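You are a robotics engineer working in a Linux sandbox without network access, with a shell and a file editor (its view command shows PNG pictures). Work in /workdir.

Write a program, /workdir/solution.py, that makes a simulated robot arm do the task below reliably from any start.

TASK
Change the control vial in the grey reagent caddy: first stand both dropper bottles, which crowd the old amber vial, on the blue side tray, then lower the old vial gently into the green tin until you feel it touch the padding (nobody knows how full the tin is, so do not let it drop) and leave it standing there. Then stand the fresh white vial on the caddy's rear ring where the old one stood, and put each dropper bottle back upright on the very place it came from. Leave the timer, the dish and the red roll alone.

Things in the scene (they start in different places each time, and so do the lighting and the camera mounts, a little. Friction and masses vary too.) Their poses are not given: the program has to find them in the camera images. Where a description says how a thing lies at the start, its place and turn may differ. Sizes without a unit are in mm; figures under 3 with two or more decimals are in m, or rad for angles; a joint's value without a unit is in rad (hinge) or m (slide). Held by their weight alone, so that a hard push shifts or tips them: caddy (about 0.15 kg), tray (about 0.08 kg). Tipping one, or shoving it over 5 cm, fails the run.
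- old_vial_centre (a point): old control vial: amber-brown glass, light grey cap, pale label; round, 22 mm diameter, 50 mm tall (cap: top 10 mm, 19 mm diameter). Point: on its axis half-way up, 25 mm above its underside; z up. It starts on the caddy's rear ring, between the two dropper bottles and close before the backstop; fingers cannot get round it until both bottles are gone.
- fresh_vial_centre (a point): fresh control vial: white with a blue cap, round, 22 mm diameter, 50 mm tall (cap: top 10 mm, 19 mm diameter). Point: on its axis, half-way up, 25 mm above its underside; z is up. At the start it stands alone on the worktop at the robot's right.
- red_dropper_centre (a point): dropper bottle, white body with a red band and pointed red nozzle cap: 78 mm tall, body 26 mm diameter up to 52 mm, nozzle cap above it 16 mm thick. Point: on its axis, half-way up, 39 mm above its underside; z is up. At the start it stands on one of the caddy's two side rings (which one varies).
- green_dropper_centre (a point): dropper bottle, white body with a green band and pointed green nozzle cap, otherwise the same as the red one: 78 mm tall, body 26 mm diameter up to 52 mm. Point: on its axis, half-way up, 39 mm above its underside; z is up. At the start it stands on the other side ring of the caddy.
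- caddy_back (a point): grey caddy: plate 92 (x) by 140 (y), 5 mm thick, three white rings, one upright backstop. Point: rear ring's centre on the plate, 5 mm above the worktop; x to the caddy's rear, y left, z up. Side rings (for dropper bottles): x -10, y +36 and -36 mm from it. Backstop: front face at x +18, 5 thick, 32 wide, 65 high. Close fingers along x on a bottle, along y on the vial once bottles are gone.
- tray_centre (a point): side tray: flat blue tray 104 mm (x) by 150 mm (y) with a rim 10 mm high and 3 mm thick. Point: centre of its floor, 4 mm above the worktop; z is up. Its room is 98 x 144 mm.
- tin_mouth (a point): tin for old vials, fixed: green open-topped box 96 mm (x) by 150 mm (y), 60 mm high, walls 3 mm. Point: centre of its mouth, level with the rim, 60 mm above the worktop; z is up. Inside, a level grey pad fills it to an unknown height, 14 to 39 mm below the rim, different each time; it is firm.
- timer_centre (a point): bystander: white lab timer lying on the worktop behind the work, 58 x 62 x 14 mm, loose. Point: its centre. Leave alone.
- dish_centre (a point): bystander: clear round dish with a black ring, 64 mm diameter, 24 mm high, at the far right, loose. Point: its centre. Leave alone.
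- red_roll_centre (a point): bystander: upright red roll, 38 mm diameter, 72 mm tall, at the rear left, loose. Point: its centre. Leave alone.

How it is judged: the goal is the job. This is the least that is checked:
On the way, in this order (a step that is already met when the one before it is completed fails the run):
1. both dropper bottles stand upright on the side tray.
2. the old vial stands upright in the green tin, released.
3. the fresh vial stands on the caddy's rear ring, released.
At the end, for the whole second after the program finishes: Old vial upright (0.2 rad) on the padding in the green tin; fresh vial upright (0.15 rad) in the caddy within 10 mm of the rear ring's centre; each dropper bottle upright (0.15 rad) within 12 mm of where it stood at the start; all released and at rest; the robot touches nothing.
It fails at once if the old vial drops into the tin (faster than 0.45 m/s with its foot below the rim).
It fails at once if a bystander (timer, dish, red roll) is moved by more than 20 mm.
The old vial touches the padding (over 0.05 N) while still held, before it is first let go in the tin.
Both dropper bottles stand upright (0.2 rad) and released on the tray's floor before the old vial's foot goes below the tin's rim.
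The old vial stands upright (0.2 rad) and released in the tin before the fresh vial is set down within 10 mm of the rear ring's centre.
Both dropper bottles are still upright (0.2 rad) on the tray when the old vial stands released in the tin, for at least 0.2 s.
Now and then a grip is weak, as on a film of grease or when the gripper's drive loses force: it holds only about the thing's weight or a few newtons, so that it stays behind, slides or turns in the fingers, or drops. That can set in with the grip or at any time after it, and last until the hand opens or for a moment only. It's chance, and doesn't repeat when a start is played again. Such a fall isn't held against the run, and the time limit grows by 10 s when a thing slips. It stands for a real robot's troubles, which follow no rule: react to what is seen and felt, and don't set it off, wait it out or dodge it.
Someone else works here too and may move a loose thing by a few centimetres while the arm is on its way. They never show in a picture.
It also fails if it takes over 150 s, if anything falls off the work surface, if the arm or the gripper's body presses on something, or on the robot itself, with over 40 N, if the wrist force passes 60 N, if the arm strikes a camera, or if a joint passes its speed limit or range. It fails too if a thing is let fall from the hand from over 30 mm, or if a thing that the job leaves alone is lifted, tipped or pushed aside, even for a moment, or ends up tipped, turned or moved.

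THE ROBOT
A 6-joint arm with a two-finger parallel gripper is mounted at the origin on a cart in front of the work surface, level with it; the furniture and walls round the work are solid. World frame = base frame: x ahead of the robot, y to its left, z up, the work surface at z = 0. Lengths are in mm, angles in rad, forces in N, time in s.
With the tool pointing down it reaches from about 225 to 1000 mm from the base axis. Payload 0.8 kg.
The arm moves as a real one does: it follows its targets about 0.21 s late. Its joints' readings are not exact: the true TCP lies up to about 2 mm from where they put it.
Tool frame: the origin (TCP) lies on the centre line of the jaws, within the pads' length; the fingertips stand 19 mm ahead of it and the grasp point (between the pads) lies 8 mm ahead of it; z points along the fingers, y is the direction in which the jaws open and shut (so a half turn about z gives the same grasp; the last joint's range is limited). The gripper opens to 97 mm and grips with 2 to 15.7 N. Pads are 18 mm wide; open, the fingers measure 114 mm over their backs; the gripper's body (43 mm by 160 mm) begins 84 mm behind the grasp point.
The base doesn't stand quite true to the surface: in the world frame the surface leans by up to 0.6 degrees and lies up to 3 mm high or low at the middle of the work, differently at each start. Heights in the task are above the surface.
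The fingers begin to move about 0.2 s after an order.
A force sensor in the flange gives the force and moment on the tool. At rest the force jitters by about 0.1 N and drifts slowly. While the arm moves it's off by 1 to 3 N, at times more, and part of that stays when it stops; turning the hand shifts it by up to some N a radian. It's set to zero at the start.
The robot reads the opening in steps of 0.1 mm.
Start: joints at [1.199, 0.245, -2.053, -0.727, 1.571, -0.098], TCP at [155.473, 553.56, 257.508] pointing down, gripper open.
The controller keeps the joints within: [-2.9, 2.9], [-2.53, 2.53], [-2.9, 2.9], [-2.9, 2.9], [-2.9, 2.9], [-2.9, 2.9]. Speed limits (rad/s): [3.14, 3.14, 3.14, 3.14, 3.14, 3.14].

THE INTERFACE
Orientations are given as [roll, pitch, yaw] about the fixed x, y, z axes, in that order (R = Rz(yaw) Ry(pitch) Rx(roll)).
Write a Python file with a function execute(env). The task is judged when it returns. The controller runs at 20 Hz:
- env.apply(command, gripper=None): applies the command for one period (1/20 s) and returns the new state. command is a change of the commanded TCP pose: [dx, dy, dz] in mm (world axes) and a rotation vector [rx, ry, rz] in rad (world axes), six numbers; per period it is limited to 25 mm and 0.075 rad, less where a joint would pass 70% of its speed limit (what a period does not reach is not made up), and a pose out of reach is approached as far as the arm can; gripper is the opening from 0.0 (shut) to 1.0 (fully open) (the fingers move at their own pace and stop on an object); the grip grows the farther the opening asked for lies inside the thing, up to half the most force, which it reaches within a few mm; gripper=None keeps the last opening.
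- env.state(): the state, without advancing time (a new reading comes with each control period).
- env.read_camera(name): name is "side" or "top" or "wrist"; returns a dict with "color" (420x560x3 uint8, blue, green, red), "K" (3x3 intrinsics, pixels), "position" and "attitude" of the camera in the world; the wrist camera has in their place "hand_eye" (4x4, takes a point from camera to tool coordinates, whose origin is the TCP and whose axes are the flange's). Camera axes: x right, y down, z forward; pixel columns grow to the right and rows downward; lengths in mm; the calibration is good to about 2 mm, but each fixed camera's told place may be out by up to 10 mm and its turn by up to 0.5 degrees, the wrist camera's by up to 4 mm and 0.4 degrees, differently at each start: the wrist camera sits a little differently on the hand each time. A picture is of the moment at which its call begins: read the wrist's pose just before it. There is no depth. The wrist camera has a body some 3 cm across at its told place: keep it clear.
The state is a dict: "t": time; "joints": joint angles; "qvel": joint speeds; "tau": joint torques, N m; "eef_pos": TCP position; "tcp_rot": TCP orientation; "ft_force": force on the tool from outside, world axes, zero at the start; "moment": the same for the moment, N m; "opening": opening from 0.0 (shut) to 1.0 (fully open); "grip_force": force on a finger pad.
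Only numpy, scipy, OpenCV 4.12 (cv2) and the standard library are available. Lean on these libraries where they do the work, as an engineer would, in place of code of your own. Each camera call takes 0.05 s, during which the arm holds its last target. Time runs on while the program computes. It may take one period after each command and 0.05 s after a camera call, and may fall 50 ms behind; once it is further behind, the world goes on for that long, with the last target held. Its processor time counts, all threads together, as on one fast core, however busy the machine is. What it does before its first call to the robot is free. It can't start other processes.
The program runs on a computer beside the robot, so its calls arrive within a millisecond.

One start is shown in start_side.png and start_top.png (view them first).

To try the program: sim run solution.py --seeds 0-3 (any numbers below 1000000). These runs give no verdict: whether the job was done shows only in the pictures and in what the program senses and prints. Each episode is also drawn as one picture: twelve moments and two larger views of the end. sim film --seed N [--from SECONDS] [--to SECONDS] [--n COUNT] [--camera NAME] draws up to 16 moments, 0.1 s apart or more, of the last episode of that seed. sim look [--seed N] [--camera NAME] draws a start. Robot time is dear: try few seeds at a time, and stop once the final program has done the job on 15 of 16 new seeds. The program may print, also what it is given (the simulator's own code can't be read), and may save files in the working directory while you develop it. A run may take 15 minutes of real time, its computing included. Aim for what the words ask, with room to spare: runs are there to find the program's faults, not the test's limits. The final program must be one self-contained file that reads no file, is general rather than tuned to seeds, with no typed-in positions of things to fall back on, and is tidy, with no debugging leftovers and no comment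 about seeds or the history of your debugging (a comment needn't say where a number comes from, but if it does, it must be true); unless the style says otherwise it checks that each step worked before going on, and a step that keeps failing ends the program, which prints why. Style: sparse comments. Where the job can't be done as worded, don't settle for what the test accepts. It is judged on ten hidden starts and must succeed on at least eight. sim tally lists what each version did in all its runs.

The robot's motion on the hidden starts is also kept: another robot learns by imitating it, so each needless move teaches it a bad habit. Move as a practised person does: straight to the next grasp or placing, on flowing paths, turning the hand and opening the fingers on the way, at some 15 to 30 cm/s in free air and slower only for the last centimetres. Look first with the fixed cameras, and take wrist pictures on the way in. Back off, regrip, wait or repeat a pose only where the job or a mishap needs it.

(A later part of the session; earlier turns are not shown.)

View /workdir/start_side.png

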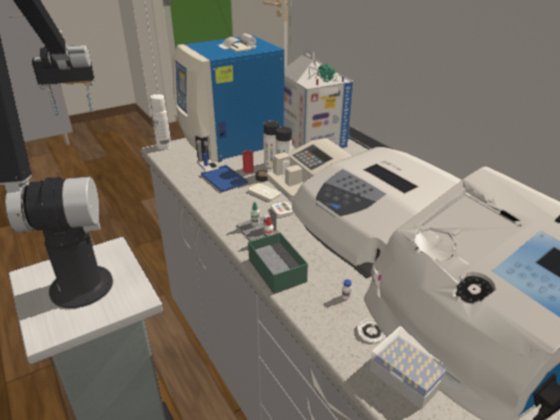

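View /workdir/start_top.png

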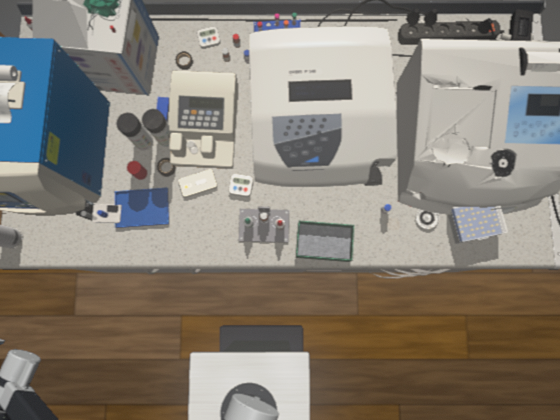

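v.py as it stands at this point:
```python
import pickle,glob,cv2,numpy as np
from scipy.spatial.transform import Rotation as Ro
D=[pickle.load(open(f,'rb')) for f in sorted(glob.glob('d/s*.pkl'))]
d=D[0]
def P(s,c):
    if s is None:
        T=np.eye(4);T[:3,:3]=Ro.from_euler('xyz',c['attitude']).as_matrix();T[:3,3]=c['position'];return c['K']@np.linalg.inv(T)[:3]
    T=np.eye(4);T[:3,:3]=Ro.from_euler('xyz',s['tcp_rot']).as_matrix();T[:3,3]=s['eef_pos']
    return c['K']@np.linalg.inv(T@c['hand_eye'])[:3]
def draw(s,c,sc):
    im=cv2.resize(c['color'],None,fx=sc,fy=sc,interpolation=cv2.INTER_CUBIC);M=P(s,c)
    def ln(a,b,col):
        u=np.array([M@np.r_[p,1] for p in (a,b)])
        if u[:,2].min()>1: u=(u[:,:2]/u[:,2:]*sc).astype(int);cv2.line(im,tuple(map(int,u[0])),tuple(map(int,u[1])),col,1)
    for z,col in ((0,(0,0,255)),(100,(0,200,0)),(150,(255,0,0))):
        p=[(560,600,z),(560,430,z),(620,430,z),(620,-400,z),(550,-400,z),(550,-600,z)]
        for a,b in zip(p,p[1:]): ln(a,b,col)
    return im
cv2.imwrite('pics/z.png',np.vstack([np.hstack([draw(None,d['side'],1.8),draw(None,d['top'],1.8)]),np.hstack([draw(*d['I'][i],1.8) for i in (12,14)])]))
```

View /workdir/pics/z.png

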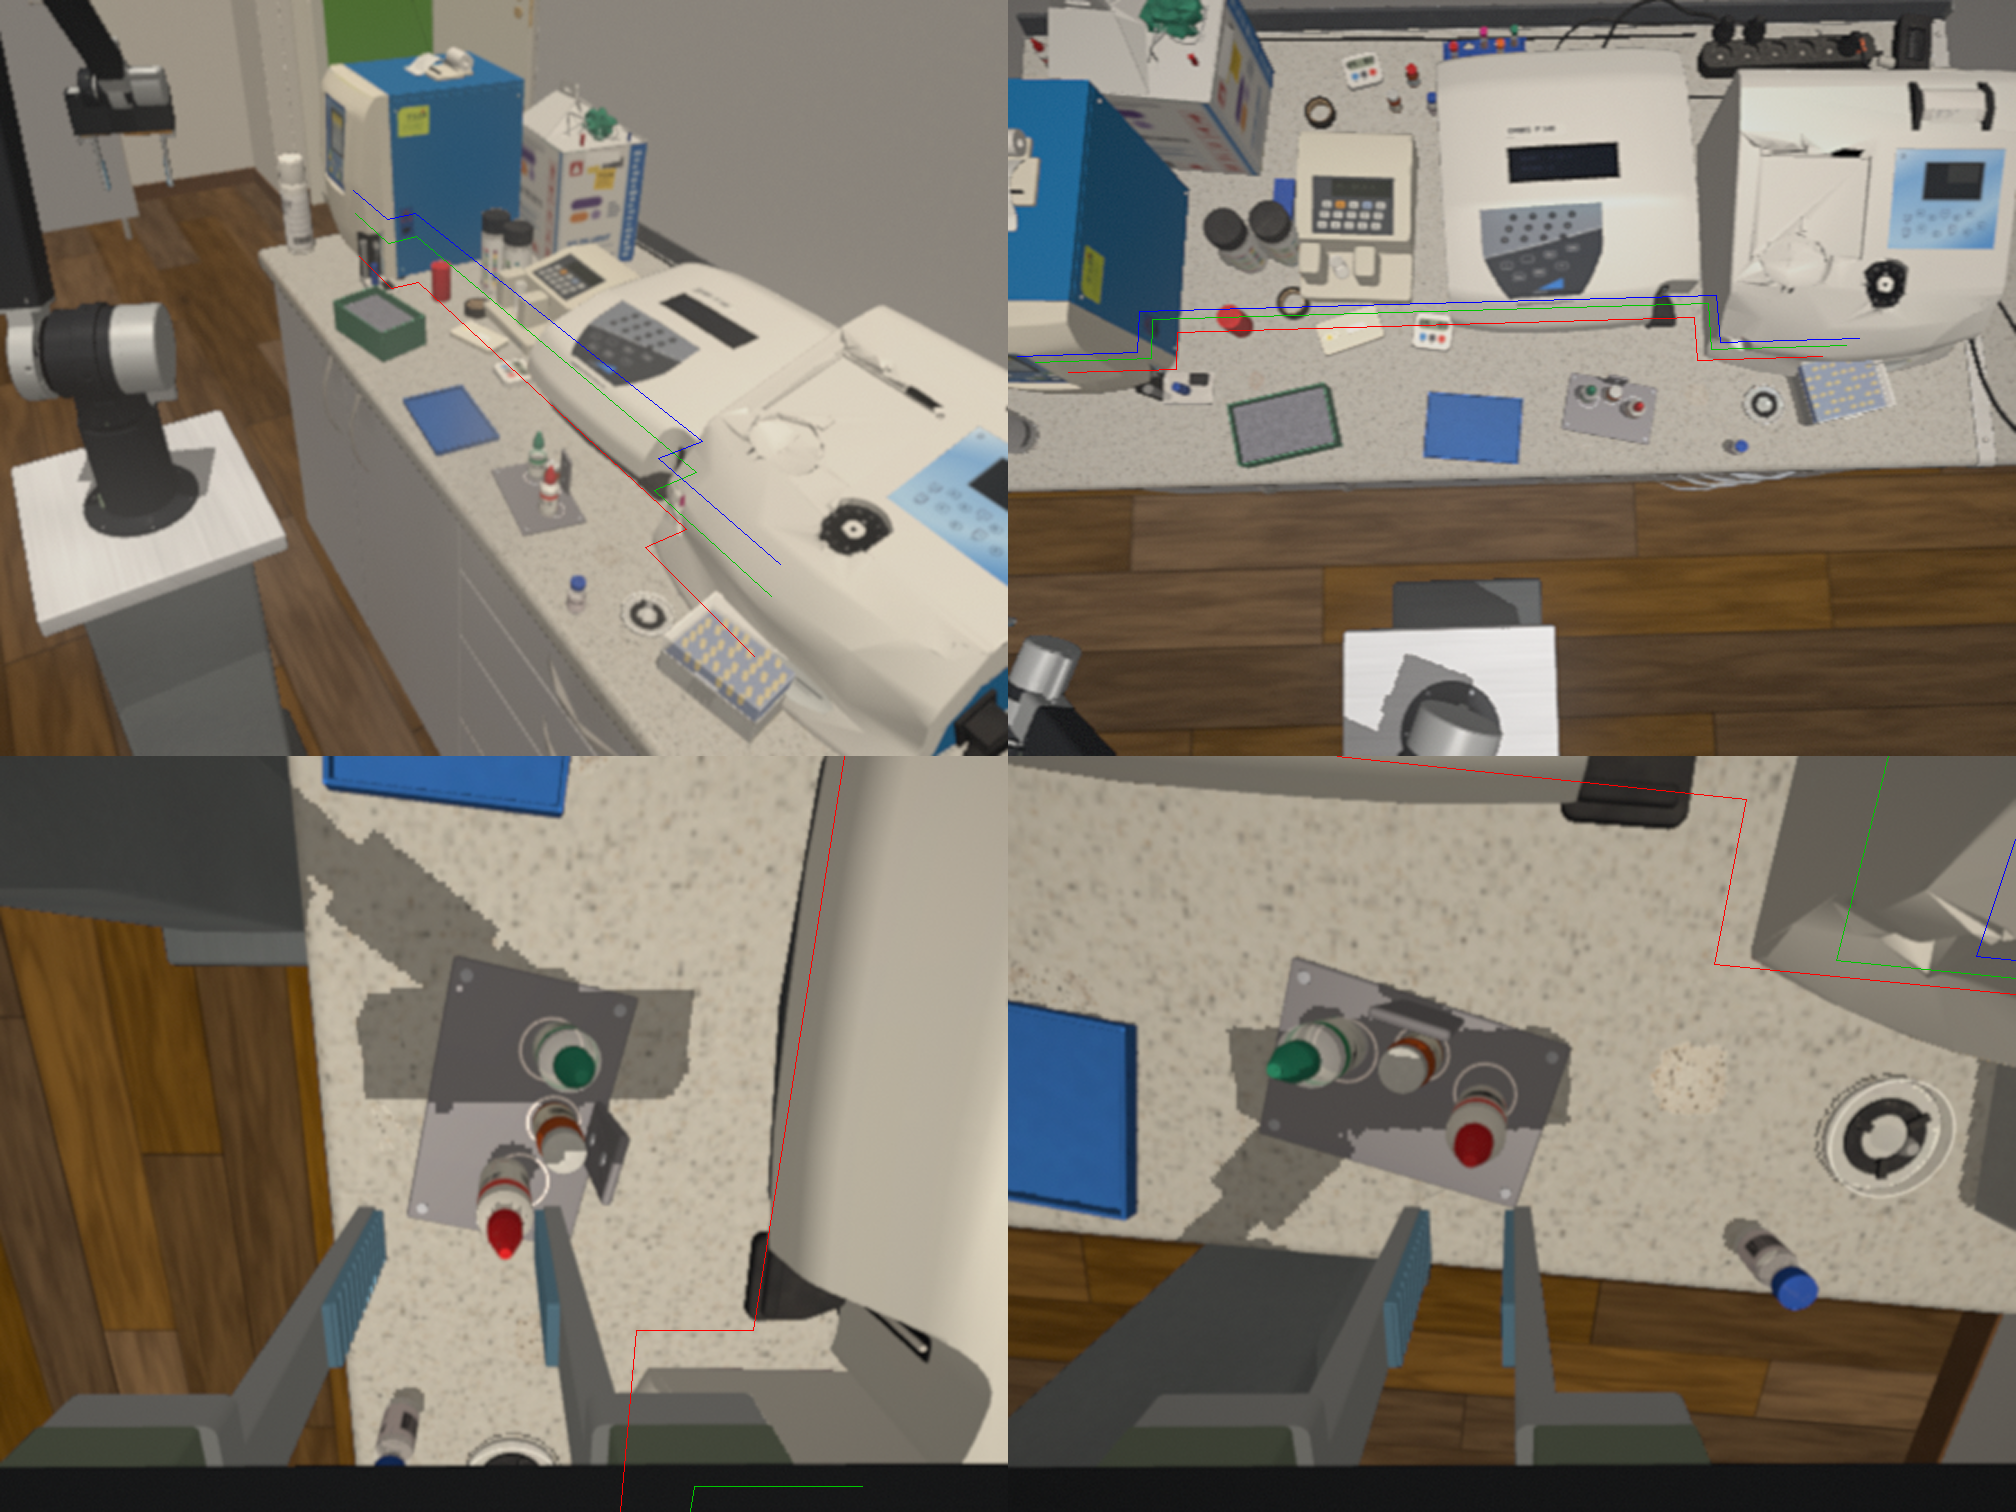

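```bash
cd /workdir; cat > p1.py <<'E'
"""Change the control vial in the reagent caddy. Units: mm, rad, N, s."""
import itertools
from dataclasses import dataclass, field

import cv2
import numpy as np
from numpy.lib.stride_tricks import sliding_window_view
from scipy.optimize import least_squares
from scipy.spatial.transform import Rotation

cv2.setNumThreads(1)

UP = np.array([0.0, 0.0, 1.0])
DT = 0.05
STROKE = 97.0
TIP = 19.0
FINGER_THICK = 10.0
FINGER_HALF_WIDTH = 9.0

# Round things from the foot up: (height, radius, paint of the part above).
PALE, WHITE, TINT = 2, 3, 1
BOTTLE = [(0, 13, PALE), (33, 13, TINT), (38, 13, PALE), (45, 13, WHITE), (51, 10.5, WHITE),
          (54, 7.5, TINT), (62, 7.5, TINT), (78, 2.3, None)]
OLD_VIAL = [(0, 11, TINT), (4, 11, PALE), (27, 11, TINT), (36, 11, TINT), (40, 9.5, WHITE),
            (50, 9.5, None)]
FRESH_VIAL = [(0, 11, PALE), (36, 11, PALE), (40, 9.5, TINT), (50, 9.5, None)]


class Failure(Exception):
    """The job cannot go on."""


class Mishap(Exception):
    """A step went wrong and can be tried again."""


def unit(angle):
    return np.stack([np.cos(angle), np.sin(angle)], -1)


def turned(points, angle):
    c, s = np.cos(angle), np.sin(angle)
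    return np.asarray(points, float) @ np.array([[c, s], [-s, c]])


def wrap(angle):
    return (angle + np.pi) % (2 * np.pi) - np.pi


def corners(*ranges):
    return np.array(list(itertools.product(*ranges)), float)


def outline(half_x, half_y, spacing):
    """Points round a rectangle and the directions of its outward normals."""
    xs = np.arange(-half_x + spacing / 2, half_x, spacing)
    ys = np.arange(-half_y + spacing / 2, half_y, spacing)
    sides = [corners([half_x], ys), corners(xs, [half_y]), corners([-half_x], ys), corners(xs, [-half_y])]
    return np.vstack(sides), np.repeat(np.arange(4) * np.pi / 2, [len(s) for s in sides])


@dataclass
class Vessel:
    name: str
    profile: list
    hue: float
    mark: float                  # height of its most telling part
    grip: float                  # fingertips' height above its foot
    foot: np.ndarray = None
    axis: np.ndarray = field(default_factory=UP.copy)
    floor: float = 0.0           # height above the worktop of what it rests on
    seen: float = -np.inf

    @property
    def radius(self):
        return self.profile[0][1]

    @property
    def height(self):
        return self.profile[-1][0]

    @property
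    def upright(self):
        return self.axis[2] > 0.9


@dataclass
class Holder:
    name: str
    half: tuple
    height: float
    hue: float = None
    xy: np.ndarray = None
    yaw: float = 0.0
    seen: float = -np.inf

    def to_world(self, local):
        return self.xy + turned(local, self.yaw)

    def to_local(self, xy):
        return turned(xy - self.xy, -self.yaw)


# The caddy's frame is centred on its plate.
REAR_RING = np.array([20.0, 0.0])
BACKSTOP = corners([40.5], np.linspace(-14, 14, 8))
CADDY_MARKS = np.vstack(
    [REAR_RING + 14 * unit(np.arange(24) * np.pi / 12)]
    + [REAR_RING + [-10, y] + 16 * unit(np.arange(24) * np.pi / 12) for y in (-36, 36)]
    + [stud + 1.2 * unit(np.arange(8) * np.pi / 4) for stud in corners((-38, 38), (-62, 62))])


# ---------------------------------------------------------------- pictures

class View:
    """A picture with the pose of its camera and a mask of what the hand does not hide."""

    def __init__(self, shot, rotation, position, time):
        self.image, self.K = shot["color"], shot["K"]
        self.R, self.eye, self.time = rotation, np.asarray(position, float), time
        self.free = np.full(self.image.shape[:2], 255, np.uint8)

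    def project(self, points):
        p = (points - self.eye) @ self.R @ self.K.T
        return p[..., :2] / np.maximum(p[..., 2:], 1e-3)

    def hide(self, points):
        cv2.fillConvexPoly(self.free, cv2.convexHull(self.project(points).astype(np.int32)), 0)

    def shows(self, point, margin=15):
        u, v = self.project(point)
        rows, cols = self.free.shape
        return margin < u < cols - margin and margin < v < rows - margin and self.free[int(v), int(u)] > 0


class Patch:
    """Part of a view, resampled on a level plane."""

    def __init__(self, view, centre, half, scale):
        self.view, self.z, self.scale = view, centre[2], scale
        self.origin = centre[:2] - half
        size = tuple(int(n) for n in np.broadcast_to(2 * np.asarray(half) * scale + 1, 2))
        plane = np.column_stack([[1 / scale, 0, 0], [0, 1 / scale, 0], np.r_[self.origin, self.z] - view.eye])
        H = view.K @ view.R.T @ plane
        self.image = cv2.warpPerspective(view.image, H, size, flags=cv2.INTER_LINEAR | cv2.WARP_INVERSE_MAP,
                                         borderMode=cv2.BORDER_REPLICATE)
        self.free = cv2.warpPerspective(view.free, H, size, flags=cv2.INTER_NEAREST | cv2.WARP_INVERSE_MAP) > 0
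        self.grey = cv2.cvtColor(self.image, cv2.COLOR_BGR2GRAY)

    def pixels(self, points):
        ray = points - self.view.eye
        on_plane = self.view.eye[:2] + ray[..., :2] * (self.z - self.view.eye[2]) / ray[..., 2:]
        return (on_plane - self.origin) * self.scale

    def world(self, pixels):
        return np.c_[pixels / self.scale + self.origin, np.full(len(pixels), self.z)]

    def tint(self, hue):
        h, s, v = cv2.split(cv2.cvtColor(self.image.astype(np.float32), cv2.COLOR_BGR2HSV))
        off = np.abs((h - hue + 180) % 360 - 180)
        return np.clip(2 - off / 9, 0, 1) * np.clip((s * v / (v + 8) - 0.2) / 0.25, 0, 1) * self.free

    def brightness(self):
        return np.log(self.grey.astype(np.float32) + 10)

    def edges(self):
        return edge_field(self.brightness()) * self.free[..., None]


def edge_field(image):
    """Edge direction as a doubled angle, so that it does not depend on which side is lighter."""
    image = cv2.GaussianBlur(image, (0, 0), 0.9)
    gx, gy = (cv2.Sobel(image, cv2.CV_32F, *d, scale=1 / 8) for d in ((1, 0), (0, 1)))
    return np.dstack([gx * gx - gy * gy, 2 * gx * gy]) / (gx * gx + gy * gy + 0.025 ** 2)[..., None]


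def peak(scores):
    """Highest score and its place (column, row) to a fraction of a pixel."""
    _, best, _, (col, row) = cv2.minMaxLoc(scores)
    place = np.array([col, row], float)
    for k, (line, i) in enumerate(((scores[row], col), (scores[:, col], row))):
        if 0 < i < len(line) - 1:
            place[k] += (line[i + 1] - line[i - 1]) / (2 * (2 * best - line[i - 1] - line[i + 1]) + 1e-9)
    return best, place


def hoops(vessel, foot, axis):
    side = np.cross(axis, [1, 0, 0] if abs(axis[2]) > 0.7 else UP)
    side /= np.linalg.norm(side)
    circle = unit(np.arange(24) * np.pi / 12) @ [side, np.cross(axis, side)]
    return np.array([foot + z * axis + r * circle for z, r, _ in vessel.profile])


def draw(patch, vessel, foot, axis):
    """The vessel as it would look in the patch: paint labels and their offset."""
    rings = patch.pixels(hoops(vessel, foot, axis))
    offset = np.floor(rings.min((0, 1)) - 4 * patch.scale)
    cols, rows = np.ceil(rings.max((0, 1)) + 4 * patch.scale - offset).astype(int)
    labels = np.zeros((2 * rows, 2 * cols), np.uint8)
    rings = np.round(((rings - offset) * 2 + 0.5) * 16).astype(np.int32)
    heights = np.array([z for z, _, _ in vessel.profile])
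    level = (patch.view.eye - foot) @ axis
    for i in np.argsort(-np.maximum(heights[:-1] - level, level - heights[1:])):
        cv2.fillConvexPoly(labels, cv2.convexHull(rings[i:i + 2].reshape(-1, 2)), vessel.profile[i][2], shift=4)
    tint, shade = (cv2.resize(a.astype(np.float32), (cols, rows), interpolation=cv2.INTER_AREA)
                   for a in (labels == TINT, labels))
    return tint, edge_field(shade), offset


def match_vessel(view, vessel, mark, axes, reach, scale=1.3):
    """Best score, mark point and axis of a vessel within reach of a point, at that point's height."""
    span = max(np.abs(Patch(view, mark, 0, 1).pixels(hoops(vessel, mark - vessel.mark * a, a))).max() for a in axes)
    patch = Patch(view, mark, np.add(reach, min(span, 150) + 7), scale)
    tint, edges = patch.tint(vessel.hue), patch.edges()
    steps = np.broadcast_to(np.round(np.multiply(reach, scale)).astype(int), 2)
    best = (0.0, mark, axes[0])
    for axis in axes:
        model_tint, model_edges, offset = draw(patch, vessel, mark - vessel.mark * axis, axis)
        low = (offset - steps).astype(int)
        high = low + 2 * steps + model_tint.shape[::-1]
        if low.min() < 0 or (high > tint.shape[::-1]).any():
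            continue
        window = np.s_[low[1]:high[1], low[0]:high[0]]
        overlap = cv2.matchTemplate(tint[window], model_tint, cv2.TM_CCORR)
        painted = cv2.matchTemplate(tint[window], np.ones_like(model_tint), cv2.TM_CCORR)
        colour = 2 * overlap / (model_tint.sum() + overlap + 0.5 * (painted - overlap))
        contour = cv2.matchTemplate(edges[window], model_edges, cv2.TM_CCORR) / (model_edges ** 2).sum()
        score, place = peak(np.sqrt(np.maximum(colour, 0) * np.maximum(contour, 0)))
        if score > best[0]:
            best = (score, mark + np.r_[(place - steps) / scale, 0], axis)
    return best


def match_holder(view, holder, xy, ground, yaws, reach, scale):
    """Best score, place and turn of the caddy, tray or tin within reach of a place."""
    patch = Patch(view, np.r_[xy, ground + holder.height], np.add(reach, 115 + holder.height), scale)
    steps = np.broadcast_to(np.round(np.multiply(reach, scale)).astype(int), 2)
    rim, normals = outline(*holder.half, 5)

    def along(layer, pixels, weights):
        windows = sliding_window_view(layer, tuple(2 * steps[::-1] + 1))
        col, row = np.clip(np.round(pixels).astype(int) - steps, 0, np.array(windows.shape[1::-1]) - 1).T
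        return np.tensordot(np.broadcast_to(weights / len(col), len(col)).astype(np.float32), windows[row, col], 1)

    def placed(local, yaw, z):
        return patch.pixels(np.c_[xy + turned(local, yaw), np.broadcast_to(ground + z, len(local))])

    if holder.hue is None:
        edges, light = patch.edges(), patch.brightness()
        lines = cv2.morphologyEx(light, cv2.MORPH_TOPHAT, np.ones((int(7 * scale) | 1,) * 2))
        lines = cv2.GaussianBlur(np.minimum(lines / 0.3, 1) * patch.free, (0, 0), 0.7)
    else:
        tint = cv2.blur(patch.tint(holder.hue), (3, 3))
        tint = (2 * tint - 1) * patch.free

    found = []
    for yaw in yaws:
        if holder.hue is None:
            pixels, doubled = placed(rim, yaw, holder.height), unit(2 * (normals + yaw))
            scores = (along(edges[..., 0], pixels, doubled[:, 0]) + along(edges[..., 1], pixels, doubled[:, 1])
                      + along(lines, placed(CADDY_MARKS, yaw, holder.height), 1.5)) / 2
        else:
            # A wall that faces the camera is outlined by its foot, any other by its rim.
            facing = (unit(normals + yaw) * (view.eye[:2] - xy - turned(rim, yaw))).sum(1) > 0
            z = np.where(facing, 0, holder.height)
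            scores = sum(along(tint, placed(rim + d * unit(normals), yaw, z), w)
                         for d, w in ((-2, 0.5), (2, -0.25), (5, -0.25)))
        found.append(peak(scores))
    score, (index, _) = peak(np.float32([[s for s, _ in found]]))
    place = found[int(round(index))][1]
    return score, xy + (place - steps) / scale, np.interp(index, np.arange(len(yaws)), yaws)


def camera_shift(shot, width):
    """How far the wrist camera sits from its told place, from where it sees the two pads."""
    eye, K = shot["hand_eye"], shot["K"]
    directions = unit(np.arange(32) * np.pi / 16).T
    image = shot["color"].astype(np.float32)
    blue = ((image[..., 0] - image[..., 2]) / (image.sum(2) + 20) > 0.07).astype(np.uint8)
    blobs = [b[:, 0] for b in cv2.findContours(blue, cv2.RETR_EXTERNAL, cv2.CHAIN_APPROX_NONE)[0] if len(b) > 80]
    pads = [corners((-8.2, 8.2), (side * width / 2, side * (width / 2 + 2.7)), (-34.2, 14.9)) for side in (-1, 1)]

    def extent(pad, shift):
        p = (pad - eye[:3, 3] - shift) @ eye[:3, :3] @ K.T
        return (p[:, :2] / p[:, 2:] @ directions).max(0)

    extents = [(b @ directions).max(0) + 0.3 for b in blobs]
    seen = [min(extents, key=lambda e: np.abs(e - extent(pad, 0)).mean(), default=0) for pad in pads]
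    fit = least_squares(lambda s: np.concatenate([extent(p, s) - e for p, e in zip(pads, seen)]),
                        np.zeros(3), loss="soft_l1", f_scale=0.5)
    return fit.x if np.median(np.abs(fit.fun)) < 1.5 else np.zeros(3)


class Worktop:
    """The leaning work surface, triangulated from its speckles in successive wrist pictures."""

    def __init__(self):
        self.info = np.diag([1 / 0.005 ** 2, 1 / 0.005 ** 2, 1 / 3.0 ** 2])
        self.moment, self.plane, self.last = np.zeros(3), np.zeros(3), None

    @staticmethod
    def terms(xy):
        return np.array([xy[0] - BENCH_MIDDLE[0], xy[1] - BENCH_MIDDLE[1], 1.0])

    def z(self, xy):
        return self.terms(xy) @ self.plane

    def learn(self, view):
        last = self.last
        if last is not None and np.linalg.norm(view.eye[:2] - last.eye[:2]) < 35:
            return
        self.last = view
        if last is None:
            return
        xy = (view.eye[:2] + last.eye[:2]) / 2
        a, b = (Patch(v, np.r_[xy, self.z(xy)], 110, 1) for v in (last, view))
        both = cv2.erode((a.free & b.free & (a.grey > 70)).astype(np.uint8), np.ones((15, 15)))
        start = cv2.goodFeaturesToTrack(a.grey, 150, 0.002, 10, mask=both)
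        if start is None:
            return
        end, ok, error = cv2.calcOpticalFlowPyrLK(a.grey, b.grey, start, None, winSize=(15, 15), maxLevel=1)
        p, q = a.world(start[:, 0]), b.world(end[:, 0])
        slant = ((q - view.eye) / (a.z - view.eye[2]) - (p - last.eye) / (a.z - last.eye[2]))[:, :2]
        gap = (p - q)[:, :2]
        rise = (gap * slant).sum(1) / (slant ** 2).sum(1)
        miss = np.linalg.norm(gap - rise[:, None] * slant, axis=1)
        good = (ok[:, 0] > 0) & (error[:, 0] < 6) & (np.abs(rise) < 9) & (miss < 1)
        if good.sum() >= 25:
            middle, _ = max(((r, (np.abs(rise[good] - r) < 1.2).sum()) for r in rise[good]), key=lambda c: c[1])
            good &= np.abs(rise - middle) < 2
            terms = self.terms(p[good].mean(0))
            self.info += np.outer(terms, terms) / 2
            self.moment += terms * (a.z + np.median(rise[good])) / 2
            self.plane = np.linalg.solve(self.info, self.moment)


BENCH_MIDDLE = np.array([490.0, -60.0])
BENCH_HALF = np.array([110.0, 480.0])
E
cat > t1.py <<'E'
from p1 import *
import pickle,glob,time
np.set_printoptions(precision=1,suppress=True,linewidth=200)
def things():
    return [Vessel('red',BOTTLE,357,64,18),Vessel('green',BOTTLE,155,64,18),Vessel('old',OLD_VIAL,20,45,14),Vessel('fresh',FRESH_VIAL,226,45,14)],[Holder('caddy',(46,70),5),Holder('tray',(52,75),10,214),Holder('tin',(48,75),60,142)]
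def wview(s,c,sh):
    R=Rotation.from_euler('xyz',s['tcp_rot']).as_matrix();H=c['hand_eye']
    v=View(c,R@H[:3,:3],s['eef_pos']+R@(H[:3,3]+sh),s['t']);w=s['opening']*97/2
    for sd in (-1,1): v.hide(corners((-10,10),(sd*(w-1),sd*(w+11)),(-62,20))@R.T+s['eef_pos'])
    v.free[345:]=0
    return v
if __name__=='__main__':
  for f in sorted(glob.glob('d/[cs]*.pkl')):
    d=pickle.load(open(f,'rb'));c=d['top'];v=View(c,Rotation.from_euler('xyz',c['attitude']).as_matrix(),c['position'],0)
    V,H=things();t=time.process_time();o=''
    for h in H:
        s,h.xy,h.yaw=match_holder(v,h,BENCH_MIDDLE,0,np.arange(-.5,.51,.1),BENCH_HALF,.33);s2,h.xy,h.yaw=match_holder(v,h,h.xy,0,h.yaw+np.arange(-.1,.11,.025),6,.7);o+='%s %.2f %.2f %s %.2f|'%(h.name,s,s2,h.xy,h.yaw)
    for a in V:
        a.floor=0 if a.name=='fresh' else 5
        s,m,_=match_vessel(v,a,np.r_[H[0].xy,a.mark+5],[UP],70,.6) if a.floor else match_vessel(v,a,np.r_[490,-300,a.mark],[UP],[110,260],.6)
        a.m=m;o+='%s %.2f %s|'%(a.name,s,m[:2])
    print(o,'%.2f'%(time.process_time()-t))
    if 'I' in d:
        sh=camera_shift(d['I'][0][1],97);print(sh);W=Worktop()
        for i,(s,c) in enumerate(d['I']):
            v=wview(s,c,sh);t=time.process_time();W.learn(v);o='  %d %s %.0fms '%(i,W.plane*[1000,1000,1],1000*(time.process_time()-t))
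            for h in H:
                if v.shows(np.r_[h.xy,h.height]):
                    t=time.process_time();s,xy,yaw=match_holder(v,h,h.xy,W.z(h.xy),h.yaw+np.arange(-.1,.11,.025),35,1 if h.hue is None else .5);o+='%s %.2f %s %.2f %.0fms|'%(h.name,s,xy,yaw,1000*(time.process_time()-t))
            for a in V:
                m=np.r_[a.m[:2],W.z(a.m)+a.floor+a.mark]
                if v.shows(m):
                    t=time.process_time();s,m,_=match_vessel(v,a,m,[UP],35);o+='%s %.2f %s %.0fms|'%(a.name,s,m[:2],1000*(time.process_time()-t))
            print(o)
E
OMP_NUM_THREADS=1 python3 t1.py
```

```text
caddy 0.59 0.61 [ 466.2 -204.5] -0.29|tray 0.49 0.67 [487.3  83.8] -0.31|tin 0.20 0.22 [501.8 280.4] 0.13|red 0.58 [ 486.7 -173.7]|green 0.55 [ 457.  -242.6]|old 0.33 [ 462.5 -200.8]|fresh 0.73 [ 537.4 -329.9]| 0.15
caddy 0.43 0.45 [ 513. -171.] -0.21|tray 0.54 0.61 [473.   36.8] 0.01|tin 0.12 0.15 [ 512.6 -168.9] -0.20|red 0.00 [ 513. -171.]|green 0.13 [ 455.1 -218.7]|old 0.00 [ 513. -171.]|fresh 0.66 [ 429.5 -467.9]| 0.15
caddy 0.45 0.46 [496.2 284. ] -0.27|tray 0.44 0.54 [ 516.4 -162. ] -0.21|tin 0.07 0.16 [493.8 275.2] -0.27|red 0.00 [496.2 284. ]|green 0.18 [480.4 352. ]|old 0.00 [496.2 284. ]|fresh 0.60 [ 456.5 -435.6]| 0.15
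caddy 0.47 0.52 [449.  300.8] 0.27|tray 0.49 0.50 [443.7  23.1] 0.02|tin 0.14 0.18 [ 509.6 -216.7] -0.06|red 0.63 [429.3 338.4]|green 0.44 [457.1 267.4]|old 0.51 [468.6 306.6]|fresh 0.63 [ 458.7 -418.8]| 0.12
caddy 0.47 0.45 [460.5 104.8] -0.28|tray 0.43 0.49 [466.  291.3] -0.17|tin 0.07 0.11 [462.3 101.2] -0.30|red 0.00 [460.5 104.8]|green 0.13 [402.6  43.4]|old 0.00 [460.5 104.8]|fresh 0.71 [ 533.9 -247.6]| 0.15
caddy 0.46 0.46 [476.7 101.3] -0.09|tray 0.40 0.45 [524.2 315.8] 0.21|tin 0.02 0.03 [481.2 101.8] -0.09|red 0.00 [476.7 101.3]|green 0.10 [431.1  44.5]|old 0.00 [476.7 101.3]|fresh 0.70 [ 521.7 -372.8]| 0.16
caddy 0.48 0.48 [476.  235.2] -0.20|tray 0.50 0.50 [ 465.1 -185.1] -0.03|tin 0.14 0.19 [475.5 223.7] -0.20|red 0.00 [476.  235.2]|green 0.16 [432.4 175.4]|old 0.00 [476.  235.2]|fresh 0.76 [ 459.  -342.9]| 0.18
caddy 0.48 0.49 [478.6 289.6] 0.19|tray 0.46 0.59 [463.1 -44.8] -0.13|tin 0.15 0.20 [480.  279.3] 0.20|red 0.00 [478.6 289.6]|green 0.16 [429.2 340. ]|old 0.00 [478.6 289.6]|fresh 0.70 [ 417.4 -334.9]| 0.16
caddy 0.46 0.42 [465.8 257.9] 0.19|tray 0.45 0.51 [454.1 -38. ] -0.10|tin 0.04 0.06 [468.3 247. ] 0.20|red 0.00 [465.8 257.9]|green 0.05 [441.2 187.9]|old 0.00 [465.8 257.9]|fresh 0.60 [ 411.2 -447.1]| 0.20
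[ 3.4  2.7 -2.3]
  0 [0. 0. 0.] 0ms caddy 0.23 [482.1 252.2] 0.24 12ms|tin 0.23 [466.4 238.9] 0.18 6ms|red 0.00 [465.8 257.9] 12ms|old 0.00 [430.5 224.6] 8ms|
  1 [0. 0. 0.] 5ms caddy 0.25 [479.7 250.1] 0.19 12ms|tin 0.32 [465.1 239.1] 0.20 6ms|red 0.00 [465.8 257.9] 11ms|old 0.00 [483.9 283.4] 7ms|
  2 [0. 0. 0.] 4ms caddy 0.22 [474.8 249.9] 0.24 11ms|tin 0.29 [462.9 239.5] 0.19 6ms|red 0.00 [465.8 257.9] 7ms|old 0.00 [500.4 293.3] 6ms|
  3 [0. 0. 0.] 4ms caddy 0.28 [480.8 235.6] 0.19 11ms|green 0.23 [439.7 180.3] 7ms|old 0.00 [495.1 293.3] 5ms|
  4 [0. 0. 0.] 4ms caddy 0.33 [472.1 249.4] 0.20 12ms|tin 0.50 [463.4 242.9] 0.20 6ms|red 0.00 [465.8 257.9] 5ms|green 0.21 [438.2 178.6] 6ms|old 0.00 [499.7 241.3] 4ms|
  5 [0. 0. 0.] 0ms caddy 0.34 [472.1 246.1] 0.20 11ms|tin 0.51 [463.4 243.3] 0.20 5ms|red 0.00 [465.8 257.9] 4ms|green 0.21 [437.6 178.8] 5ms|old 0.00 [499.9 242.4] 4ms|
  6 [0. 0. 0.] 0ms caddy 0.36 [470.8 248.5] 0.19 12ms|tin 0.54 [463.5 243. ] 0.20 7ms|red 0.00 [465.8 257.9] 5ms|green 0.20 [438.2 178. ] 6ms|old 0.00 [500.4 229.5] 5ms|
  7 [0. 0. 0.] 5ms caddy 0.35 [470.8 259.9] 0.19 13ms|tin 0.63 [463.6 243.1] 0.20 7ms|red 0.00 [465.8 257.9] 4ms|green 0.19 [441.  172.8] 5ms|old 0.00 [500.2 264. ] 4ms|
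  8 [0. 0. 0.] 4ms caddy 0.30 [462.7 241.3] 0.20 11ms|tray 0.30 [454.2 -48.4] -0.10 5ms|tin 0.34 [463.9 242.9] 0.19 5ms|green 0.15 [438.9 175.6] 4ms|
  9 [0. 0. 0.] 4ms tray 0.60 [454.4 -46.1] -0.09 5ms|
  10 [0. 0. 0.] 4ms tray 0.75 [454.2 -44.7] -0.10 5ms|
  11 [0. 0. 0.] 4ms 
  12 [0. 0. 0.] 5ms 
  13 [0. 0. 0.] 5ms 
  14 [ 0.3 -1.2  2.7] 5ms fresh 0.67 [ 410.4 -452.2] 6ms|
  15 [ 0.3 -1.2  2.7] 0ms fresh 0.67 [ 410.8 -452.1] 5ms|
  16 [ 0.1 -0.8  2.5] 5ms tray 0.49 [454.9 -40.7] -0.10 6ms|fresh 0.67 [ 410.5 -451.5] 6ms|
  17 [ 0.1 -0.8  2.5] 4ms tray 0.62 [454.4 -43.1] -0.11 6ms|
  18 [0.3 0.2 3. ] 4ms tray 0.59 [453.6 -43.8] -0.10 5ms|
  19 [0.3 0.1 2.9] 5ms caddy 0.26 [445.2 276. ] 0.20 12ms|tray 0.65 [453.7 -43.7] -0.10 6ms|green 0.30 [439. 177.] 7ms|
  20 [0.3 1.5 3.2] 5ms caddy 0.35 [455.9 280.8] 0.21 13ms|tray 0.61 [453.8 -43.8] -0.10 6ms|tin 0.48 [464.4 245.4] 0.19 6ms|red 0.00 [465.8 257.9] 7ms|old 0.00 [495.3 276.7] 5ms|
  21 [0.3 2.6 3.4] 5ms caddy 0.31 [459.1 240.9] 0.21 12ms|tray 0.40 [453.9 -45.6] -0.10 6ms|tin 0.45 [464.  243.2] 0.20 7ms|red 0.00 [465.8 257.9] 5ms|green 0.12 [459.6 163.5] 5ms|old 0.00 [465.8 257.9] 5ms|
  22 [0.3 2.6 3.4] 0ms caddy 0.34 [468.3 229.1] 0.17 12ms|tin 0.50 [463.7 243.8] 0.20 6ms|red 0.00 [465.8 257.9] 6ms|green 0.20 [448.8 175.5] 6ms|old 0.00 [465.8 257.9] 5ms|
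  23 [0.3 2.6 3.4] 0ms caddy 0.34 [468.4 228.6] 0.17 13ms|tin 0.46 [463.8 243.8] 0.20 7ms|red 0.00 [465.8 257.9] 6ms|green 0.16 [476.  179.8] 7ms|old 0.00 [465.8 257.9] 6ms|
caddy 0.46 0.47 [507.3 267.2] -0.26|tray 0.51 0.52 [497.1  70.7] 0.03|tin 0.14 0.19 [498.6 256.5] -0.26|red 0.00 [507.3 267.2]|green 0.20 [485.1 333.2]|old 0.00 [507.3 267.2]|fresh 0.74 [ 451.9 -394.9]| 0.14
[ 1.1 -1.6  0.9]
  0 [0. 0. 0.] 0ms caddy 0.24 [485.3 262.6] -0.26 12ms|
  1 [0. 0. 0.] 4ms caddy 0.24 [486.9 263. ] -0.26 12ms|tin 0.10 [522.9 225. ] -0.28 6ms|red 0.00 [507.3 267.2] 10ms|green 0.22 [518.  335.2] 10ms|old 0.00 [507.3 267.2] 7ms|
  2 [0. 0. 0.] 5ms caddy 0.28 [500.  239.4] -0.28 13ms|tin 0.08 [514.2 237. ] -0.26 6ms|red 0.00 [499.  295.8] 7ms|green 0.11 [482.3 317.9] 7ms|old 0.00 [507.3 267.2] 6ms|
  3 [0. 0. 0.] 5ms caddy 0.38 [502.2 254.3] -0.26 13ms|tin 0.10 [503.5 251.4] -0.28 7ms|red 0.00 [507.3 267.2] 6ms|green 0.12 [469.4 331.7] 5ms|old 0.00 [507.3 267.2] 6ms|
  4 [0. 0. 0.] 5ms caddy 0.41 [498. 261.] -0.27 13ms|tray 0.27 [485.7  61.5] -0.00 6ms|tin 0.12 [492.9 256.1] -0.26 7ms|red 0.00 [507.3 267.2] 6ms|green 0.10 [468.7 327.6] 5ms|old 0.00 [507.3 267.2] 4ms|
  5 [0. 0. 0.] 0ms caddy 0.43 [497.4 261.6] -0.27 12ms|tin 0.14 [492.1 257. ] -0.26 6ms|red 0.00 [507.3 267.2] 5ms|green 0.09 [468.1 327. ] 5ms|old 0.00 [507.3 267.2] 5ms|
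  6 [0. 0. 0.] 0ms caddy 0.43 [497.  262.6] -0.27 14ms|tin 0.14 [491.6 257.1] -0.27 7ms|red 0.00 [507.3 267.2] 5ms|green 0.08 [455.3 323.9] 5ms|old 0.00 [507.3 267.2] 5ms|
  7 [0. 0. 0.] 5ms caddy 0.45 [492.5 249.3] -0.27 13ms|tin 0.18 [491.1 256. ] -0.27 7ms|red 0.00 [507.3 267.2] 5ms|old 0.00 [507.3 267.2] 5ms|
  8 [0. 0. 0.] 5ms tray 0.57 [467.5  52.9] 0.01 7ms|
  9 [-0.  -0.1 -0.3] 5ms tray 0.65 [467.8  53. ] 0.01 7ms|
  10 [-0.  -0.1 -0.3] 5ms 
  11 [-0.  -0.1 -0.3] 5ms 
  12 [ 0.1 -3.3  1. ] 6ms 
  13 [ 0.1 -3.3  1. ] 5ms 
  14 [ 0.  -2.2  0.8] 6ms fresh 0.78 [ 441.8 -401.5] 7ms|
  15 [ 0.  -2.2  0.8] 0ms fresh 0.78 [ 442.  -401.2] 6ms|
  16 [-0.2  0.5  0.2] 6ms fresh 0.79 [ 441.2 -402.2] 7ms|
  17 [-0.1  0.1  0.4] 5ms 
  18 [-0.1  0.1  0.4] 5ms tray 0.56 [469.2  55.3] 0.01 6ms|
  19 [-0.1  0.6  0.6] 5ms caddy 0.28 [487.6 288. ] -0.25 13ms|tray 0.56 [468.1  54.5] 0.01 6ms|
  20 [-0.1  0.6  0.6] 5ms caddy 0.44 [486.1 263.4] -0.26 14ms|tray 0.63 [467.8  54.5] 0.02 6ms|tin 0.10 [494.1 263. ] -0.27 7ms|red 0.00 [507.3 267.2] 6ms|old 0.00 [507.3 267.2] 5ms|
  21 [0.1 1.4 0.7] 5ms caddy 0.39 [486.3 255.7] -0.27 12ms|tray 0.65 [467.8  54. ] 0.02 6ms|tin 0.15 [490.7 257.1] -0.27 6ms|red 0.00 [507.3 267.2] 5ms|green 0.06 [518.3 345.3] 7ms|old 0.00 [507.3 267.2] 5ms|
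  22 [0.1 1.4 0.7] 0ms caddy 0.38 [484.5 251.1] -0.26 12ms|tray 0.55 [467.6  53. ] 0.00 5ms|tin 0.16 [490.9 256.3] -0.26 6ms|red 0.00 [507.3 267.2] 5ms|green 0.07 [474.5 326.1] 6ms|old 0.00 [507.3 267.2] 4ms|
  23 [0.1 1.4 0.7] 0ms caddy 0.41 [484.4 251.1] -0.26 14ms|tray 0.55 [467.6  53.1] 0.00 7ms|tin 0.15 [491.  256.6] -0.27 8ms|red 0.00 [507.3 267.2] 6ms|green 0.10 [464.8 297.8] 8ms|old 0.00 [537.3 297.2] 6ms|
caddy 0.44 0.46 [ 451.7 -119.3] -0.25|tray 0.38 0.45 [531.3 314.7] -0.16|tin 0.06 0.11 [ 455.9 -117.4] -0.25|red 0.00 [ 451.7 -119.3]|green 0.11 [ 396.4 -171.1]|old 0.00 [ 451.7 -119.3]|fresh 0.72 [ 437.2 -408.8]| 0.19
[2.1 1.5 0.4]
  0 [0. 0. 0.] 0ms 
  1 [0. 0. 0.] 6ms tray 0.42 [533.3 312. ] -0.20 7ms|
  2 [0. 0. 0.] 5ms tray 0.49 [532.9 312.6] -0.16 7ms|
  3 [-0.2  2.   1.5] 6ms tray 0.50 [531.7 313.8] -0.16 8ms|
  4 [-0.2  2.   1.5] 5ms tray 0.55 [531.8 314.4] -0.16 7ms|
  5 [-0.2  2.   1.5] 0ms tray 0.56 [540.8 327.9] -0.17 6ms|
  6 [-0.2  2.   1.5] 0ms tray 0.55 [540.6 327.4] -0.17 6ms|
  7 [-0.2  2.   1.5] 5ms tray 0.43 [541.  327.5] -0.15 6ms|
  8 [-0.2  2.   1.5] 5ms 
  9 [-0.2  2.   1.5] 5ms caddy 0.26 [ 453.7 -110.7] -0.20 14ms|tin 0.19 [ 451.3 -118.7] -0.30 7ms|red 0.00 [ 451.7 -119.3] 8ms|old 0.00 [ 451.7 -119.3] 7ms|
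  10 [-0.2  2.   1.5] 6ms caddy 0.37 [ 454.9 -116.5] -0.26 15ms|tin 0.32 [ 454.4 -116.7] -0.23 7ms|red 0.00 [ 451.7 -119.3] 6ms|old 0.00 [ 451.7 -119.3] 5ms|
  11 [-0.2  2.   1.5] 5ms caddy 0.47 [ 454.8 -108.2] -0.26 13ms|tin 0.39 [ 454.4 -115.5] -0.27 7ms|red 0.00 [ 451.7 -119.3] 5ms|green 0.11 [ 401.2 -167.8] 6ms|old 0.00 [ 485.  -136.3] 5ms|
  12 [-0.2  2.   1.5] 5ms caddy 0.33 [ 451.5 -114.3] -0.26 14ms|green 0.22 [ 400.1 -164.2] 5ms|
  13 [-0.2  2.   1.5] 5ms caddy 0.31 [ 446.4 -109.6] -0.24 13ms|green 0.17 [ 404.8 -168.2] 6ms|
  14 [0.1 0.7 2.3] 6ms caddy 0.40 [442.4 -92.4] -0.26 13ms|tin 0.28 [ 455.2 -114.6] -0.24 6ms|green 0.23 [ 423.4 -194.9] 6ms|old 0.00 [473.1 -83.9] 6ms|fresh 0.80 [ 435.2 -407.3] 5ms|
  15 [0.1 0.7 2.3] 0ms caddy 0.42 [441.6 -92.2] -0.26 13ms|tin 0.29 [ 455.2 -114.3] -0.24 6ms|red 0.00 [ 451.7 -119.3] 7ms|green 0.23 [ 422.9 -195.5] 7ms|old 0.00 [ 458.2 -150.4] 6ms|fresh 0.80 [ 435.4 -407.1] 5ms|
  16 [-0.6  3.6  0.7] 5ms caddy 0.50 [443.6 -88.7] -0.26 14ms|tin 0.32 [ 451.6 -123.9] -0.27 8ms|red 0.00 [ 451.7 -119.3] 7ms|old 0.00 [ 434.9 -117.1] 7ms|fresh 0.83 [ 434.1 -408.4] 8ms|
  17 [-0.6  3.6  0.7] 5ms caddy 0.44 [443.9 -99.4] -0.25 15ms|tin 0.38 [ 453.  -114.7] -0.26 7ms|green 0.19 [ 415.2 -162.8] 6ms|old 0.00 [ 470.9 -115.9] 5ms|
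  18 [-0.3  3.5  0.9] 5ms caddy 0.39 [ 442.7 -112.5] -0.26 13ms|tin 0.44 [ 452.3 -114.3] -0.25 7ms|red 0.00 [ 451.7 -119.3] 6ms|green 0.14 [ 407.9 -139.8] 7ms|old 0.00 [ 487.1 -135.5] 5ms|
  19 [0.1 3.6 1.1] 5ms caddy 0.45 [ 438.6 -139. ] -0.25 12ms|tin 0.38 [ 451.6 -117.2] -0.26 6ms|red 0.00 [ 451.7 -119.3] 7ms|old 0.00 [ 487.1 -105.5] 6ms|
  20 [0.1 3.6 1.1] 4ms tray 0.43 [541.9 328.6] -0.16 6ms|
  21 [0.1 3.6 1.1] 4ms tray 0.51 [540.5 327.9] -0.16 6ms|
  22 [0.1 3.6 1.1] 0ms tray 0.52 [540.1 327. ] -0.16 5ms|
  23 [0.1 3.6 1.1] 0ms tray 0.52 [540.1 327. ] -0.16 5ms|
```

```bash
cd /workdir; cat > t2.py <<'E'
from t1 import *
import pickle
F=sorted(glob.glob('d/[cs]*.pkl'))
ims=[(pickle.load(open(f,'rb'))['top']['color'][185:265,100:420]) for f in F]+[pickle.load(open(f,'rb'))['I'][i][1]['color'][:250] for f in F[8:] for i in (7,16,20)]
out=np.zeros((len(ims)//4*200,4*540,3),'u1')
for k,im in enumerate(ims):
    h,s,v=cv2.split(cv2.cvtColor(im.astype('f4'),cv2.COLOR_BGR2HSV))
    H=np.histogram2d(s[v>20],(h[v>20]+20)%360,[50,180],[[0,1],[0,360]])[0]
    t=cv2.applyColorMap(np.uint8(np.clip(np.log1p(H)*55,0,255)),cv2.COLORMAP_INFERNO)[::-1]
    t=cv2.resize(t,(540,200),interpolation=0)
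    for a in range(0,340,40): cv2.putText(t,str(a),(int((a+20)*1.5),10),0,.4,(255,255,255));t[12:18,int((a+20)*1.5)]=255
    t[0]=255;t[:,0]=255
    out[k//4*200:k//4*200+200,k%4*540:k%4*540+540]=t
cv2.imwrite('pics/z.png',out)
E
python3 t2.py
```

View /workdir/pics/z.png

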